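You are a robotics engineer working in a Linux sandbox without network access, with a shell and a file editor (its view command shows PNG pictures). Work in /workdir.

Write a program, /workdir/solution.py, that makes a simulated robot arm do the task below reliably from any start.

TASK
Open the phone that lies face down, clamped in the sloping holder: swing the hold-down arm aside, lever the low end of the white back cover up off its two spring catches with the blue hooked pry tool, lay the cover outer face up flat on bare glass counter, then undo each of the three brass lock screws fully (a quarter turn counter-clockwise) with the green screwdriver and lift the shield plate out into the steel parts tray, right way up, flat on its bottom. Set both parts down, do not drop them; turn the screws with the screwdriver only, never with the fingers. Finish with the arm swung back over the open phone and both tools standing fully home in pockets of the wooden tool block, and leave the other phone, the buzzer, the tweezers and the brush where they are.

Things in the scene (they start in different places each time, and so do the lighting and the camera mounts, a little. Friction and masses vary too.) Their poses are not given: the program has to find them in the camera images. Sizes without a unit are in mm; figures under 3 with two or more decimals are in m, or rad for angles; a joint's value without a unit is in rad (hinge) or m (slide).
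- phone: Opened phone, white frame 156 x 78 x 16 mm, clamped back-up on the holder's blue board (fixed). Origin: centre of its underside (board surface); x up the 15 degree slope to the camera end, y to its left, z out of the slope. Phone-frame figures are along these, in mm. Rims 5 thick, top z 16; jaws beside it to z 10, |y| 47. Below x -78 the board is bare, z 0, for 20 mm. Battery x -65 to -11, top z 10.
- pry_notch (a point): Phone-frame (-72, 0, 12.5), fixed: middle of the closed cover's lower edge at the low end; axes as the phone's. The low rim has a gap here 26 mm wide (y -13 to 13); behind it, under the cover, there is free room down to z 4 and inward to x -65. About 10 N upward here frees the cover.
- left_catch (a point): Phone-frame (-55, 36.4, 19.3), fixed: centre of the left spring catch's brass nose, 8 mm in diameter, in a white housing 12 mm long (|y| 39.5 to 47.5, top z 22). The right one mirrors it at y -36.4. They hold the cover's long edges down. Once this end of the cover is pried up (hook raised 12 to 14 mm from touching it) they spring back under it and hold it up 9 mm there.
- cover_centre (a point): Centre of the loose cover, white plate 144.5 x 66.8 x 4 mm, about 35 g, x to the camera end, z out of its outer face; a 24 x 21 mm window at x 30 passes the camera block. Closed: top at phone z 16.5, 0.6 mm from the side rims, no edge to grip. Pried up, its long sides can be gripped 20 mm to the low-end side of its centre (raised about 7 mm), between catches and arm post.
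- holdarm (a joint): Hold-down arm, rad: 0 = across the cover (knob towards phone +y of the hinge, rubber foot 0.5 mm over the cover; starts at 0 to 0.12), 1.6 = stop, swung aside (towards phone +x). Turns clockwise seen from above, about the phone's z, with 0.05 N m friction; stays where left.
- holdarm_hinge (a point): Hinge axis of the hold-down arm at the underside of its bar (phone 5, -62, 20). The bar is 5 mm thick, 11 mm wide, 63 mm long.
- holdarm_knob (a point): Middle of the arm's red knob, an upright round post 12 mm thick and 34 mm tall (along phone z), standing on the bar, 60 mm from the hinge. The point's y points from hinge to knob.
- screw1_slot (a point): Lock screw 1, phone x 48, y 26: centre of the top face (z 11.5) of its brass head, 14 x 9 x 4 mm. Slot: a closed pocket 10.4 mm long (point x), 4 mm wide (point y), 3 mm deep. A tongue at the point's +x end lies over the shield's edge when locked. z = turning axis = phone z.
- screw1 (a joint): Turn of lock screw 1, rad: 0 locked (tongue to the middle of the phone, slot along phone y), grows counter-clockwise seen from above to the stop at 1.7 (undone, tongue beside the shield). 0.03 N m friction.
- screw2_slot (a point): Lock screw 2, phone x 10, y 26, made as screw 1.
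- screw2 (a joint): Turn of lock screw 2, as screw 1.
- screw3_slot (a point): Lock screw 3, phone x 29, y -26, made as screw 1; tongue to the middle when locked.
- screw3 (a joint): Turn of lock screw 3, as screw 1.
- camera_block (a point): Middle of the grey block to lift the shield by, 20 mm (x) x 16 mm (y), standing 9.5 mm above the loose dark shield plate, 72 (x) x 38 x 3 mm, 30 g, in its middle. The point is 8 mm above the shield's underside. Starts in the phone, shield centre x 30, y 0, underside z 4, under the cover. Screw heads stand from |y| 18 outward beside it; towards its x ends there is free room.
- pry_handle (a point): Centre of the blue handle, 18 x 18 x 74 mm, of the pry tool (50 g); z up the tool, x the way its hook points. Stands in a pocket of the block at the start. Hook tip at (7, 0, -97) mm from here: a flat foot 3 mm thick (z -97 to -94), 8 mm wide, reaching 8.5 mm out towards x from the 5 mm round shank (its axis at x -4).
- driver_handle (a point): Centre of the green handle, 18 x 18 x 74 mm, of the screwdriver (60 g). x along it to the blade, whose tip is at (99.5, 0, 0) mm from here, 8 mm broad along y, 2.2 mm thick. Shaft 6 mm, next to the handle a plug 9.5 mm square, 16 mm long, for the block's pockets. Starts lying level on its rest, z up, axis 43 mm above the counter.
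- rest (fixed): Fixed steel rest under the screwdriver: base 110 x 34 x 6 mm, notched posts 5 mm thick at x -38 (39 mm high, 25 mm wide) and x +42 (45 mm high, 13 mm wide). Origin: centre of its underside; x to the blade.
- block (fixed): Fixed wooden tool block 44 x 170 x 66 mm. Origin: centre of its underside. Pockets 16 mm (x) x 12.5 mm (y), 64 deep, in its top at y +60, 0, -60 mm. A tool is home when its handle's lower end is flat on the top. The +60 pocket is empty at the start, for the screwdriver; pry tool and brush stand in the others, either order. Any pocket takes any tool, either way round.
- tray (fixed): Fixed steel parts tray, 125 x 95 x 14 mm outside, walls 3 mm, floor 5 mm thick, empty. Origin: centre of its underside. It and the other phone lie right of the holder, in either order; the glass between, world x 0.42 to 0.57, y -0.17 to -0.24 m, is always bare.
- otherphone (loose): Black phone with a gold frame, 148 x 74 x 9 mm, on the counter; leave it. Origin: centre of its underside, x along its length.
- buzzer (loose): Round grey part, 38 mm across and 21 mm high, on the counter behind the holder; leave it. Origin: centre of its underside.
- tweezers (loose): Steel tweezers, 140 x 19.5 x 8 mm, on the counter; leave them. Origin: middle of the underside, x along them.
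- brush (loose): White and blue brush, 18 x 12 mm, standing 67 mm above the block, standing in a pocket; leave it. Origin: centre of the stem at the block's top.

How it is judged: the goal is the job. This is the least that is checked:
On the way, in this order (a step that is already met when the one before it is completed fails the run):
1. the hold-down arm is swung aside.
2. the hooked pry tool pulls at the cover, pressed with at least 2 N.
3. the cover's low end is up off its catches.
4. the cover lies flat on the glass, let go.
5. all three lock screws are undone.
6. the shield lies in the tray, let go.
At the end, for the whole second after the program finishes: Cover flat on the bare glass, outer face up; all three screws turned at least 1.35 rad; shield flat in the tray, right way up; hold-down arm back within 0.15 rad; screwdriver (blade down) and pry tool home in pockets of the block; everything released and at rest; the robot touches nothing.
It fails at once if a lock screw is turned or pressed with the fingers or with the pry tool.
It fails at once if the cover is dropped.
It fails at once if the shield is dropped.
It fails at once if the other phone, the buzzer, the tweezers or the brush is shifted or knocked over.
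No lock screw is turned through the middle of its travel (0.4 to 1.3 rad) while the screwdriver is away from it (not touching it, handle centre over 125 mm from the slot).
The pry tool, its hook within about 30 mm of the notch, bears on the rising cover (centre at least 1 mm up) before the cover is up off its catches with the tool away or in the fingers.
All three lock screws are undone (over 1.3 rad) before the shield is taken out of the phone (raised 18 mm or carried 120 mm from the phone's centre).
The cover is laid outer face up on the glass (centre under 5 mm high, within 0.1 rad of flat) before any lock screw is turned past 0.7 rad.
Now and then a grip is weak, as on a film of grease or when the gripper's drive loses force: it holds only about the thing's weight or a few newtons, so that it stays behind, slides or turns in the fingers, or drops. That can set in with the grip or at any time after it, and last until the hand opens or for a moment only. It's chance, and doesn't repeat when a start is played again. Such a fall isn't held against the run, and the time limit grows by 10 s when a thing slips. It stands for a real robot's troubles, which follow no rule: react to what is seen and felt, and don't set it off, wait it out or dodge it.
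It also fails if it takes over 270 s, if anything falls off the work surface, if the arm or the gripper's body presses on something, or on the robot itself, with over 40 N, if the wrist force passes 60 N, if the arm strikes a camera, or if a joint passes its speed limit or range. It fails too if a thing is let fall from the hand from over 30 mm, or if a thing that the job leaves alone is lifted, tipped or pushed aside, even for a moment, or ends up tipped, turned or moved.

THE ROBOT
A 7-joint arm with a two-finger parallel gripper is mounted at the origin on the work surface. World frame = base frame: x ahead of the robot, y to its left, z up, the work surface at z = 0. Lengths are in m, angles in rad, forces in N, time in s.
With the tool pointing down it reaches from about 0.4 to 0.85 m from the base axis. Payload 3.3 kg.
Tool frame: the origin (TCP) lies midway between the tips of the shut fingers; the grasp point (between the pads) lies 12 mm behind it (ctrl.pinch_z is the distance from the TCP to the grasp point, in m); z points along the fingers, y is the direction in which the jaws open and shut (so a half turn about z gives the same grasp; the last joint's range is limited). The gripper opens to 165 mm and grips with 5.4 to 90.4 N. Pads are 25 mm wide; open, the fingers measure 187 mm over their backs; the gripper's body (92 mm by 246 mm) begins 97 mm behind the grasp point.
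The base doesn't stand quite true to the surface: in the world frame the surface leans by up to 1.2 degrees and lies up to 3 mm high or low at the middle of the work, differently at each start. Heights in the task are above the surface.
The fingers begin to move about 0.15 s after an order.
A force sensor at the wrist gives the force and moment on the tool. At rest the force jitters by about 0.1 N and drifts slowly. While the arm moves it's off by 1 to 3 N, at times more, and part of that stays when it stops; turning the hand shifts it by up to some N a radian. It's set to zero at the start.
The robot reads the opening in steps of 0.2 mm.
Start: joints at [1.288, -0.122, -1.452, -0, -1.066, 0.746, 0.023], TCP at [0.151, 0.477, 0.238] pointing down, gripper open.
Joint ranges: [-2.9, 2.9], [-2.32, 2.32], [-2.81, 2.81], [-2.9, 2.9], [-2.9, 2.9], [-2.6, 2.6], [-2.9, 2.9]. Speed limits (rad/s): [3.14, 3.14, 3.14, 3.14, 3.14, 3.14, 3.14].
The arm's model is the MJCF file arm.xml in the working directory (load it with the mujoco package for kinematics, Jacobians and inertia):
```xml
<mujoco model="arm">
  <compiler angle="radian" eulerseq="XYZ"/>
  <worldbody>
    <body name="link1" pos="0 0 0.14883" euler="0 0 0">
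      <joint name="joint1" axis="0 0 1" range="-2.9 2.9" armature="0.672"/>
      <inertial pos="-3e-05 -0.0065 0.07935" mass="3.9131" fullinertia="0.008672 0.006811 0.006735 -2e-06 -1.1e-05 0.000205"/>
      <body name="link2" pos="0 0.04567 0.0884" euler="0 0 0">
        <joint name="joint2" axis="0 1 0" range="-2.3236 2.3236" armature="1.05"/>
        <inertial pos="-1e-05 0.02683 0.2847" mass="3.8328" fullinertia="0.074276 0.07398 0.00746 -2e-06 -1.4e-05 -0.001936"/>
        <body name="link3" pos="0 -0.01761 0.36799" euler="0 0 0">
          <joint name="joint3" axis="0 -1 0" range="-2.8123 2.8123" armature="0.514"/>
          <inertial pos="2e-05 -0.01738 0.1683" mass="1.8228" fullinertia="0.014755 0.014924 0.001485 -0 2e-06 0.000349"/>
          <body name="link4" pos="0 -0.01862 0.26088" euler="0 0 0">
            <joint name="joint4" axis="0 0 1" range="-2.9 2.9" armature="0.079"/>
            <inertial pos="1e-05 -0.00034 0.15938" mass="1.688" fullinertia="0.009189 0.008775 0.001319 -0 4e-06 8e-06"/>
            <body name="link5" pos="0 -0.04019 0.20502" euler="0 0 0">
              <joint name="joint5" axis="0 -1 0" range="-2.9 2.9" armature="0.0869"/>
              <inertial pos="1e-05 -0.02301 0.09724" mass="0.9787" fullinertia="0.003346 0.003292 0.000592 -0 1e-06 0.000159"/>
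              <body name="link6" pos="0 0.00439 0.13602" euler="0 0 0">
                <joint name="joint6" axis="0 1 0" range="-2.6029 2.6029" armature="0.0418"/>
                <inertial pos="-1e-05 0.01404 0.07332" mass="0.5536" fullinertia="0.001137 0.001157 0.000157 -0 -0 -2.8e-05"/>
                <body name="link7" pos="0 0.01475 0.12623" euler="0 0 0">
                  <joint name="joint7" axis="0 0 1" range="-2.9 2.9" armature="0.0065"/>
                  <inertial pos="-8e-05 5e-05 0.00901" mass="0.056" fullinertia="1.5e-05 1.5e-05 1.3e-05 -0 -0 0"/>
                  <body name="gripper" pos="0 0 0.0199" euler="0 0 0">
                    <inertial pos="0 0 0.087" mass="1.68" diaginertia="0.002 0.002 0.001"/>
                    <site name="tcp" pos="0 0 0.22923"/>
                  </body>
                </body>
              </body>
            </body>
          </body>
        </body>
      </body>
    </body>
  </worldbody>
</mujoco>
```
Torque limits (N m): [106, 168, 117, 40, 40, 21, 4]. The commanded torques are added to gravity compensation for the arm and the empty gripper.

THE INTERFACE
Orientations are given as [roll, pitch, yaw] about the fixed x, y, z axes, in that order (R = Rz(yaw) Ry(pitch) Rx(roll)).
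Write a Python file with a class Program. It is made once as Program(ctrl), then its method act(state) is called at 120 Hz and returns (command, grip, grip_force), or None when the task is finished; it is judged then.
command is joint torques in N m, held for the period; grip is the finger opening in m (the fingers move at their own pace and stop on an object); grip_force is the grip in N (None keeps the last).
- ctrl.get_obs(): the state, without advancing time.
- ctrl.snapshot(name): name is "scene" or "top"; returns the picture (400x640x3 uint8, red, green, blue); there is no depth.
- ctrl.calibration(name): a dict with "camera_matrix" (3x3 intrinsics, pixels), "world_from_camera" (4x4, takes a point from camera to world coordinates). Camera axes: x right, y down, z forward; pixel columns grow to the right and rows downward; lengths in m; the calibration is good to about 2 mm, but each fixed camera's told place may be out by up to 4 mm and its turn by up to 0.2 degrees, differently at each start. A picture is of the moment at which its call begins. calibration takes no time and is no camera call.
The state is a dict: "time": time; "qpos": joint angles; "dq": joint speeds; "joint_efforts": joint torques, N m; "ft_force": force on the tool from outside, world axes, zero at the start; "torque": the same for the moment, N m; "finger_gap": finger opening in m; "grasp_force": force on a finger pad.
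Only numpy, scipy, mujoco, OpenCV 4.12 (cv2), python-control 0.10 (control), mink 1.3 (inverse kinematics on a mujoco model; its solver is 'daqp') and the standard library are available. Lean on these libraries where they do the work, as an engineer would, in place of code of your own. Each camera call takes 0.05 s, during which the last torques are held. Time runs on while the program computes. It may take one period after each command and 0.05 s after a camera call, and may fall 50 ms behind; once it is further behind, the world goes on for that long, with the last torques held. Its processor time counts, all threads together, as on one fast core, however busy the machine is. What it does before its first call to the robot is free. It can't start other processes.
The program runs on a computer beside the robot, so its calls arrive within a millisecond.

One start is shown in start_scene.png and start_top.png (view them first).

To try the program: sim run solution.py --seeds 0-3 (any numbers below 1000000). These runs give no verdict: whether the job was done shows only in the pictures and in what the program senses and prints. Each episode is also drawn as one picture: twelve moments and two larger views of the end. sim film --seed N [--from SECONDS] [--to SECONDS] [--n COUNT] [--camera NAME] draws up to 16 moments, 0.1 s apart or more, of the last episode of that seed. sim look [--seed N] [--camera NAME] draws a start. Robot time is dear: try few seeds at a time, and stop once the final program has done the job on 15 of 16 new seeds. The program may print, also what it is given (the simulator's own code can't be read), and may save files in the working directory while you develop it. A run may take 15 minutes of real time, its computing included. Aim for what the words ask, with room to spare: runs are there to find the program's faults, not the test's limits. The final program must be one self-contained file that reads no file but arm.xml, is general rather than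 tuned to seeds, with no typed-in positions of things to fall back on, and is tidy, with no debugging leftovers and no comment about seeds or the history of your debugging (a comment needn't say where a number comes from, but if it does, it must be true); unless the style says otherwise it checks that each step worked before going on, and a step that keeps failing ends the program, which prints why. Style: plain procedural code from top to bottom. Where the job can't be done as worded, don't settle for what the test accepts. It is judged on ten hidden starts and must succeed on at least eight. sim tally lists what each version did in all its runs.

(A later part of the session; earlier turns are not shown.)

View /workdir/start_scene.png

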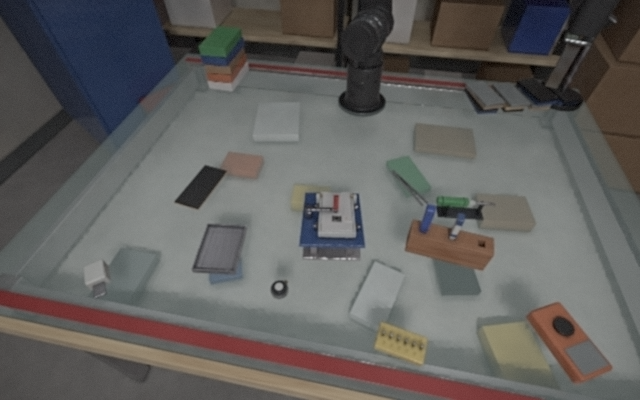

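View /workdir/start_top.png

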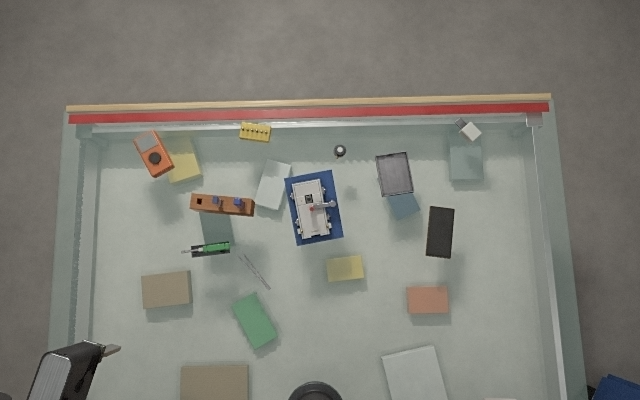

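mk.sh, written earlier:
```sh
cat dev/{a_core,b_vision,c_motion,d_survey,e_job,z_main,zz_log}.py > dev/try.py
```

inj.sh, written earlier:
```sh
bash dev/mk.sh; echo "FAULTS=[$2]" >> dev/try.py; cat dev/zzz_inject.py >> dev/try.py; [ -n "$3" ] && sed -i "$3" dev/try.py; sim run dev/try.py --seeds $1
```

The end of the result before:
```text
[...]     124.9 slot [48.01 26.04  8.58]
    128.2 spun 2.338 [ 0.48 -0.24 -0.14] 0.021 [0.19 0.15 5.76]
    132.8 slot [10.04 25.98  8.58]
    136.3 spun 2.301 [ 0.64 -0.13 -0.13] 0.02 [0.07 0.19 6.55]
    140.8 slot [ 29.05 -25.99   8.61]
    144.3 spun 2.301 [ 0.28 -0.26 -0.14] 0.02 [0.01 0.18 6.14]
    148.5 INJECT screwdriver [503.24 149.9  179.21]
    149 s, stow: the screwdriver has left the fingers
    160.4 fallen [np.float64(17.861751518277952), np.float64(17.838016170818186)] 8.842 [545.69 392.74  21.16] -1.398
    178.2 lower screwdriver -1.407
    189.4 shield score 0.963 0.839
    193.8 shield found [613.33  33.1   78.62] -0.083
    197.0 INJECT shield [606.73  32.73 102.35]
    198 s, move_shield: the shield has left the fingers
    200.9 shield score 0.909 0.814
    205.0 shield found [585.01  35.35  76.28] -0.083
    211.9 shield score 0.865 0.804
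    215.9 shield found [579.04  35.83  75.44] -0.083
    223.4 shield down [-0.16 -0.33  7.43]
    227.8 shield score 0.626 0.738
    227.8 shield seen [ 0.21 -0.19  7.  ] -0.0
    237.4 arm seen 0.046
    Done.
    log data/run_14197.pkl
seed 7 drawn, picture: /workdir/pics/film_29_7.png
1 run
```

```bash
cd /workdir && cat dev/mk.sh dev/inj.sh && wc -l dev/*.py && cat dev/a_core.py dev/b_vision.py
```

```bash
cd /workdir && cat dev/c_motion.py dev/d_survey.py
```

```bash
cd /workdir && cat dev/e_job.py
```

```bash
cd /workdir && cat dev/z_main.py dev/zz_log.py; sim tally
```

```text
cat dev/{a_core,b_vision,c_motion,d_survey,e_job,z_main,zz_log}.py > dev/try.py
bash dev/mk.sh; echo "FAULTS=[$2]" >> dev/try.py; cat dev/zzz_inject.py >> dev/try.py; [ -n "$3" ] && sed -i "$3" dev/try.py; sim run dev/try.py --seeds $1
   166 dev/a_core.py
   285 dev/b_vision.py
   191 dev/c_motion.py
    35 dev/cov.py
   109 dev/d_survey.py
   492 dev/e_job.py
    13 dev/grab.py
    46 dev/ident.py
    13 dev/ik1.py
    10 dev/im.py
    30 dev/kin.py
    19 dev/loc.py
    10 dev/p1.py
    28 dev/p2.py
    10 dev/p3.py
    12 dev/pl.py
    15 dev/ps.py
     7 dev/st.py
    10 dev/t1.py
    36 dev/t2.py
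  1290 dev/try.py
    26 dev/tune.py
    14 dev/v1.py
    10 dev/v2.py
    14 dev/v3.py
    31 dev/vt.py
    10 dev/z_main.py
    23 dev/zz_log.py
    13 dev/zzz_inject.py
  2968 total
"""Opens the clamped phone: hold-down arm, back cover, lock screws, shield plate.

Lengths are in mm and poses are 4x4 matrices, except where the robot's interface needs metres.
Every function that moves the robot is a generator that yields one command per control period.
The cameras give rough poses, touch makes them exact; job() at the bottom lists the steps.
"""
from types import SimpleNamespace

import cv2
import mink
import mujoco
import numpy as np
from scipy.optimize import least_squares
from scipy.spatial.transform import Rotation


class Trouble(Exception):
    """A step did not work."""


# ---------------------------------------------------------------- geometry

X, Y, Z = np.eye(3)


def shift(x=0.0, y=0.0, z=0.0):
    pose = np.eye(4)
    pose[:3, 3] = x, y, z
    return pose


def turn(axis, angle):
    pose = np.eye(4)
    pose[:3, :3] = Rotation.from_rotvec(axis * angle).as_matrix()
    return pose


def placed(frame, points):
    """World coordinates of points given in a frame."""
    return np.asarray(points, float) @ frame[:3, :3].T + frame[:3, 3]


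def seen_from(frame, pose):
    return np.linalg.inv(frame) @ pose


def wrapped(angle):
    return (angle + np.pi) % (2 * np.pi) - np.pi


def yaw_of(pose):
    return np.arctan2(pose[1, 0], pose[0, 0])


DOWN = turn(Y, np.pi)


def over(frame, x, y, z, yaw=0.0):
    """Hand pose at a point of a frame, fingers along its -z; at yaw 0 the jaws move along its y."""
    return frame @ shift(x, y, z) @ turn(Z, yaw) @ DOWN


# ---------------------------------------------------------------- arm control

DT = 1 / 120
KP = np.array([1300, 3500, 2200, 500, 550, 200, 25.0])
KD_MOTOR = np.array([70, 90, 50, 8, 9, 5, 0.5])
LINK_DAMPING = 40.0
DRY_FRICTION = np.array([1.75, 4.6, 4.0, 0.55, 0.8, 0.4, 0.04])
WET_FRICTION = np.array([1.7, 2.0, 1.4, 0.7, 0.8, 0.8, 0.25])
INTEGRAL_RATE = 6.0
INTEGRAL_LIMIT = np.array([6, 10, 8, 3, 3, 2, 0.4])
WRIST_TO_TCP = 229.2
POSTURE = np.array([0, 0.1, -1.4, 0, -1.0, 0.7, 0])

model = mujoco.MjModel.from_xml_path("arm.xml")
data = mujoco.MjData(model)
configuration = mink.Configuration(model)
hand_task = mink.FrameTask("tcp", "site", position_cost=1.0, orientation_cost=0.3)
posture_task = mink.PostureTask(model, cost=1e-3)
posture_task.set_target(POSTURE)
joint_limits = [mink.ConfigurationLimit(model, min_distance_from_limits=0.06)]

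robot = SimpleNamespace()


def start_robot(ctrl):
    state = ctrl.get_obs()
    robot.ctrl, robot.state, robot.last = ctrl, state, state
    robot.wrench, robot.tare = np.zeros(6), np.zeros(6)
    robot.opening, robot.squeeze = 165.0, 20.0
    robot.holding = None            # the loose thing between the fingers
    robot.firm = False              # whether a fall of the pads' force is to stop the present step
    robot.tip = np.zeros(3)         # where contact is expected, in the hand's frame
    stay_here()


def stay_here():
    """Makes the present position the goal and sheds half the speed; brake() does the rest."""
    robot.q_ref, robot.goal = robot.state["qpos"].copy(), hand()
    robot.v_ref, robot.a_ref, robot.integral = robot.state["dq"] / 2, np.zeros(7), np.zeros(7)


def forward(q):
    data.qpos[:] = q
    mujoco.mj_kinematics(model, data)
    pose = shift(*data.site_xpos[0] * 1000)
    pose[:3, :3] = data.site_xmat[0].reshape(3, 3)
    return pose


def inverse(pose, q, steps, gain=1.0):
    configuration.update(q)
    rotation = mink.SO3.from_matrix(pose[:3, :3])
    hand_task.set_target(mink.SE3.from_rotation_and_translation(rotation, pose[:3, 3] / 1000))
    for _ in range(steps):
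        step = mink.solve_ik(configuration, [hand_task, posture_task], 1.0, "daqp", 1e-4, limits=joint_limits)
        configuration.integrate_inplace(step, gain)
    return configuration.q.copy()


def hand():
    return forward(robot.state["qpos"])


def gap():
    return robot.state["finger_gap"] * 1000


def moment():
    return (robot.wrench - robot.tare)[3:]


def force():
    """Force at the tip of the hand or tool. Its sideways part is taken from the quieter moment reading."""
    lever = robot.goal[:3, :3] @ (robot.tip + WRIST_TO_TCP * Z) / 1000
    return (lever * (lever @ (robot.wrench - robot.tare)[:3]) + np.cross(moment(), lever)) / (lever @ lever)


def servo(q_ref):
    """One period of joint PID with inertia and friction feed-forward.

    The gears have backlash: qpos follows the links and dq the motors. Both are damped, so
    that a link with no weight on it does not rattle in its play.
    """
    q, dq = robot.state["qpos"], robot.state["dq"]
    period = max(robot.state["time"] - robot.last["time"], DT)
    link_speed = (q - robot.last["qpos"]) / period
    v_ref = (q_ref - robot.q_ref) / DT
    robot.a_ref += 0.5 * (np.clip((v_ref - robot.v_ref) / DT, -8, 8) - robot.a_ref)
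    error = robot.q_ref - q
    robot.integral = np.clip(robot.integral + INTEGRAL_RATE * KP * error * DT, -INTEGRAL_LIMIT, INTEGRAL_LIMIT)
    data.qpos[:] = q
    mujoco.mj_forward(model, data)
    torque = np.zeros(7)
    mujoco.mj_mulM(model, data, torque, robot.a_ref + LINK_DAMPING * (robot.v_ref - link_speed))
    torque += KP * error + robot.integral + KD_MOTOR * (v_ref - dq)
    torque += 0.85 * DRY_FRICTION * np.tanh((v_ref + 5 * error) / 0.003) + WET_FRICTION * v_ref
    robot.q_ref, robot.v_ref, robot.last = q_ref, v_ref, robot.state
    yield torque, robot.opening / 1000, robot.squeeze
    robot.wrench += 0.3 * (np.r_[robot.state["ft_force"], robot.state["torque"]] - robot.wrench)


def track(pose):
    robot.goal = pose
    yield from servo(inverse(pose, robot.q_ref, 1))


# ---------------------------------------------------------------- vision

MAP_STEP = 2.0
MAP_X = np.arange(280, 830, MAP_STEP)
MAP_Y = np.arange(-560, 560, MAP_STEP)
SLOPE = np.radians(15)
BOARD_SIZE = (196.0, 136.0)
BOARD_MIDDLE = (0.0, -10.0)
BOARD_HEIGHT = 52.0

scene = SimpleNamespace()


def photograph(name, frames=1):
    """A view: the picture, scaled so that the counter is grey at level 1, with its calibration."""
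    calibration = robot.ctrl.calibration(name)
    camera = calibration["world_from_camera"].copy()
    camera[:3, 3] *= 1000
    picture = np.mean([robot.ctrl.snapshot(name) for _ in range(frames)], axis=0, dtype=np.float32)
    view = SimpleNamespace(picture=picture, camera=camera, matrix=calibration["camera_matrix"])
    counter = np.stack(np.meshgrid(MAP_X[::8], MAP_Y[::8], [0.0]), axis=-1).reshape(-1, 3)
    if name == "top":
        camera[:3, 3] += scene.camera_error
    view.picture = picture / np.median(colours(view, counter), axis=0)
    return view


def changes(view):
    """The view with everything that is as it was at the start turned to plain grey."""
    picture = np.maximum(view.picture - scene.first_picture + 1, 0)
    return SimpleNamespace(picture=picture, camera=view.camera, matrix=view.matrix)


def project(view, points):
    local = placed(np.linalg.inv(view.camera), points) @ view.matrix.T
    return local[..., :2] / local[..., 2:]


def sample(picture, pixels):
    grid = np.asarray(pixels, np.float32).reshape(-1, pixels.shape[-2], 2)
    values = cv2.remap(picture, grid, None, cv2.INTER_LINEAR, borderMode=cv2.BORDER_REPLICATE)
    return values.reshape(pixels.shape[:-1] + picture.shape[2:])


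def colours(view, points):
    return sample(view.picture, project(view, points))


def plan_view(view, frame, xs=MAP_X, ys=MAP_Y):
    """The picture redrawn on the xy plane of a frame; rows follow xs and columns ys."""
    grid = np.stack(np.meshgrid(xs, ys, [0.0], indexing="ij"), axis=-1)[:, :, 0]
    return colours(view, placed(frame, grid))


def blueness(rgb):
    return 0.5 * (rgb[..., 2] - rgb[..., 0]) / (rgb[..., 1] + 0.15)


def redness(rgb):
    return 0.5 * (rgb[..., 0] - rgb[..., 1]) / (rgb[..., 1] + 0.15)


def greenness(rgb):
    return rgb[..., 1] - np.maximum(rgb[..., 0], rgb[..., 2])


def pinkness(rgb):
    """Tells the white cover from the greenish glass."""
    return 3 * (rgb[..., 0] - rgb[..., 1])


def find_patch(view, plane, colour, size, slack):
    """Frame, x along the long side, of the patch of a colour on a plane that best matches a size, or None."""
    strength = colour(plan_view(view, plane))
    best, best_misfit = None, slack
    for level in (0.06, 0.08, 0.11, 0.15, 0.2):
        mask = cv2.morphologyEx((strength > level).astype(np.uint8), cv2.MORPH_CLOSE, np.ones((5, 5), np.uint8))
        for contour in cv2.findContours(mask, cv2.RETR_EXTERNAL, cv2.CHAIN_APPROX_SIMPLE)[0]:
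            if contour.min() == 0:
                continue
            corners = cv2.boxPoints(cv2.minAreaRect(contour))[:, ::-1] * MAP_STEP + (MAP_X[0], MAP_Y[0])
            short, long = sorted([corners[1] - corners[0], corners[2] - corners[1]], key=np.linalg.norm)
            misfit = np.hypot(np.linalg.norm(long) - size[0], np.linalg.norm(short) - size[1])
            if misfit < best_misfit:
                best = plane @ shift(*corners.mean(axis=0)) @ turn(Z, np.arctan2(long[1], long[0]))
                best_misfit = misfit
    return best


def required(found, name):
    if found is None:
        raise Trouble(f"cannot see the {name}")
    return found


def box_corners(size, middle=(0, 0, 0)):
    signs = np.array([(x, y, z) for x in (-1, 1) for y in (-1, 1) for z in (-1, 1)])
    return signs * np.array(size) / 2 + middle


def outline_edges(view, frame, corners, reach):
    """Points on the outline of a convex body, and the brightness edges nearest to them in the picture."""
    pixels = project(view, placed(frame, corners))
    hull = cv2.convexHull(pixels.astype(np.float32), returnPoints=False).ravel()
    points, normals = [], []
    for a, b in zip(hull, np.roll(hull, 1)):
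        side = pixels[b] - pixels[a]
        length = np.linalg.norm(side)
        for along in np.arange(2, length - 2):
            points.append(corners[a] + (corners[b] - corners[a]) * along / length)
            normals.append((-side[1] / length, side[0] / length))
    points, normals = np.array(points), np.array(normals)
    start = project(view, placed(frame, points))
    offsets = np.arange(-reach, reach + 0.01, 0.1)
    across = start[:, None] + normals[:, None] * offsets[:, None]
    brightness = view.picture @ np.float32([0.3, 0.59, 0.11])
    step = np.abs(sample(brightness, across + 0.7 * normals[:, None]) - sample(brightness, across - 0.7 * normals[:, None]))
    weight = np.maximum(step - 0.6 * step.max(axis=1, keepdims=True), 0) + 1e-9
    edges = start + normals * (weight @ offsets / weight.sum(axis=1))[:, None]
    return points, normals, edges


def fit_outline(view, base, corners, reaches=(3.0, 1.5, 1.5)):
    """Slides and turns a frame in its own plane until a body's outline lies on the picture's edges."""
    for reach in reaches:
        points, normals, edges = outline_edges(view, base, corners, reach)

        def misfit(p):
            moved = placed(base @ shift(p[0], p[1]) @ turn(Z, p[2] / 100), points)
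            return np.sum((project(view, moved) - edges) * normals, axis=1)

        p = least_squares(misfit, np.zeros(3), loss="soft_l1", f_scale=0.25).x
        base = base @ shift(p[0], p[1]) @ turn(Z, p[2] / 100)
    return base


def amount(view, frame, colour, xs, ys, zs):
    """Mean strength of a colour on a grid of points in a frame."""
    grid = np.stack(np.meshgrid(xs, ys, zs), axis=-1).reshape(-1, 3)
    return np.maximum(colour(colours(view, placed(frame, grid))), 0).mean()


def outward(frame):
    """The frame, or its half turn, whichever has x pointing away from the robot."""
    return frame if frame[0, 0] > 0 else frame @ turn(Z, np.pi)


def find_phone(top, surface):
    level = required(find_patch(top, surface @ shift(z=BOARD_HEIGHT), blueness, (190, 136), 25), "phone holder")
    xs, ys = np.arange(-70, 71, 5), np.arange(45, 60, 3)
    if amount(top, level, blueness, xs, ys, [0]) > amount(top, level, blueness, xs, -ys, [0]):
        level = level @ turn(Z, np.pi)
    tilt = turn(Y, -SLOPE)
    board = placed(tilt, box_corners((*BOARD_SIZE, 0)))
    return fit_outline(top, level, board) @ tilt @ shift(-BOARD_MIDDLE[0], -BOARD_MIDDLE[1])


def find_block(top, surface):
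    """Frame in the middle of the block's top, its x pointing away from the robot."""
    block = required(find_patch(top, surface @ shift(z=45), redness, (178, 52), 25), "tool block")
    block = outward(block @ turn(Z, np.pi / 2))
    return fit_outline(top, block @ shift(z=21), box_corners((44, 170, 66), (0, 0, -33)))


def find_pry_pocket(side, block):
    """The pry tool is blue just above the block, where the brush is white."""
    across, heights = np.arange(-12, 13, 2), np.arange(15, 36, 3)
    return max((-60.0, 0.0), key=lambda y: amount(side, block, blueness, [0], y + across, heights))


def find_tray(top, surface):
    """Best match of the tray's rim among the edges in the picture, as a frame on the tray's floor."""
    rim = surface @ shift(z=12)
    ys = MAP_Y[MAP_Y < -100]
    plan = plan_view(top, rim, ys=ys)
    grey = plan.mean(axis=2)
    unlikely = cv2.blur(((grey < 0.4) | (np.abs(blueness(plan)) > 0.08)).astype(np.float32), (31, 31))
    pivot = (len(ys) / 2, len(MAP_X) / 2)
    half_long, half_wide = round(122 / 2 / MAP_STEP), round(92 / 2 / MAP_STEP)
    best_score, best = 0.0, None
    for angle in range(-90, 90, 3):
        spin = cv2.getRotationMatrix2D(pivot, angle, 1.0)
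        spin[:, 2] += 180 - np.array(pivot)
        spun, veto = (cv2.warpAffine(a, spin, (360, 360), borderMode=cv2.BORDER_REPLICATE) for a in (grey, unlikely))
        sides = cv2.blur(np.minimum(np.abs(cv2.Sobel(spun, -1, 1, 0)), 1), (3, 2 * half_long - 5))
        ends = cv2.blur(np.minimum(np.abs(cv2.Sobel(spun, -1, 0, 1)), 1), (2 * half_wide - 5, 3))
        score = np.roll(sides, half_wide, 1) * np.roll(sides, -half_wide, 1)
        score *= np.roll(ends, half_long, 0) * np.roll(ends, -half_long, 0) * (veto < 0.3)
        _, peak, _, spot = cv2.minMaxLoc(score)
        if peak > best_score:
            column, row = cv2.invertAffineTransform(spin) @ (*spot, 1)
            best_score = peak
            best = shift(MAP_X[0] + row * MAP_STEP, ys[0] + column * MAP_STEP) @ turn(Z, -np.radians(angle))
    if best_score < 0.15 ** 4:
        raise Trouble("cannot see the tray")
    return surface @ best @ shift(z=5)


def find_handle(view, plane, colour):
    """Frame in the middle of a lying tool's handle, x along it either way, or None."""
    handle = find_patch(view, plane, colour, (74, 20), 15)
    if handle is None:
        return None
    xs, ys = np.arange(-50, 51, 1.0), np.arange(-16, 17, 1.0)
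    strength = colour(plan_view(view, handle, xs, ys))
    m = cv2.moments(np.maximum(strength - 0.4 * strength.max(), 0))
    lean = 0.5 * np.arctan2(2 * m["mu11"], m["mu02"] - m["mu20"])
    return handle @ shift(xs[0] + m["m01"] / m["m00"], ys[0] + m["m10"] / m["m00"]) @ turn(Z, lean)


def towards_tip(view, handle):
    """Turns a handle's frame so that x points to the end at which the shaft shows."""
    def shaft_contrast(frame):
        strip = plan_view(view, frame, np.arange(46, 92, 2.0), np.arange(-10, 11, 2.0))
        return np.abs(np.diff(strip.mean(axis=2), axis=1)).mean()

    return max((handle, handle @ turn(Z, np.pi)), key=shaft_contrast)


def on_holder(frame, margin=0.0):
    middle = seen_from(scene.phone, frame)[:2, 3] - BOARD_MIDDLE
    return np.all(np.abs(middle) < np.array(BOARD_SIZE) / 2 + margin)


def best_match(top, plane, xs, ys, pattern, angles):
    """Score and frame of the best match of a grey pattern on part of a plane."""
    grey = plan_view(top, plane, xs, ys).mean(axis=2)
    rows, columns = pattern.shape
    matches = []
    for angle in angles:
        spin = cv2.getRotationMatrix2D((len(ys) / 2, len(xs) / 2), angle, 1.0)
        spun = cv2.warpAffine(grey, spin, grey.shape[::-1], borderMode=cv2.BORDER_REPLICATE)
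        _, peak, _, spot = cv2.minMaxLoc(cv2.matchTemplate(spun, pattern, cv2.TM_CCOEFF_NORMED))
        column, row = cv2.invertAffineTransform(spin) @ (spot[0] + (columns - 1) / 2, spot[1] + (rows - 1) / 2, 1)
        frame = plane @ shift(xs[0] + row * MAP_STEP, ys[0] + column * MAP_STEP) @ turn(Z, -np.radians(angle))
        matches.append((peak, frame))
    return max(matches, key=lambda match: match[0])


def find_cover_on_counter(top):
    """Frame under the middle of the cover, or None."""
    plate = find_patch(changes(top), scene.surface @ shift(z=4), pinkness, (145, 67), 16)
    return None if plate is None or on_holder(plate) else outward(plate @ shift(z=-4))


def find_cover_on_holder(top):
    """Frame under the middle of the cover, taken to lie level with the phone's rims."""
    pattern = np.pad(np.ones((72, 33), np.float32), 5)
    pattern[50:62, 16:27] = 0.5
    score, plate = best_match(top, scene.phone @ shift(z=21), np.arange(-170, 130, MAP_STEP),
                              np.arange(-110, 100, MAP_STEP), pattern, range(-45, 46, 3))
    dbg("cover score", score, seen_from(scene.phone, plate)[:3, 3], yaw_of(seen_from(scene.phone, plate)))
    return required(plate if score > 0.45 else None, "cover") @ shift(z=-4.5)


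def shield_pattern(top):
    frame = scene.phone @ shift(30, 0, 12)
    return plan_view(top, frame, np.arange(-32, 33, MAP_STEP), np.arange(-12, 13, MAP_STEP)).mean(axis=2)


def find_shield(top):
    """Frame on the shield's camera block, on the holder or the counter, from how it looked in the phone."""
    span, angles = np.arange(-120, 120, MAP_STEP), range(0, 360, 6)
    high = best_match(top, scene.phone @ shift(z=14), span, span, scene.shield_pattern, angles)
    low = best_match(top, scene.surface @ shift(z=12), MAP_X, MAP_Y[MAP_Y < 100], scene.shield_pattern, angles)
    score, frame = high if on_holder(high[1]) and (high[0] > low[0] or on_holder(low[1])) else low
    dbg("shield score", high[0], low[0])
    return outward(required(frame if score > 0.62 else None, "shield"))


def find_arm_angle(top, phone):
    """Angle of the hold-down arm, from its red knob."""
    angles = np.arange(-0.3, 1.9, 0.02)
    dots = np.arange(-6, 7, 2)
    seen = np.array([amount(top, knob_frame(phone, a), redness, dots, dots, [45, 58]) for a in angles])
    if seen.max() < 0.04:
        raise Trouble("cannot see the hold-down arm's knob")
    return np.average(angles, weights=np.maximum(seen - seen.max() / 2, 0))


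def knob_frame(phone, angle):
    """Frame on the board under the knob, y pointing away from the hinge."""
    return phone @ shift(5, -62) @ turn(Z, -angle) @ shift(y=60)
```

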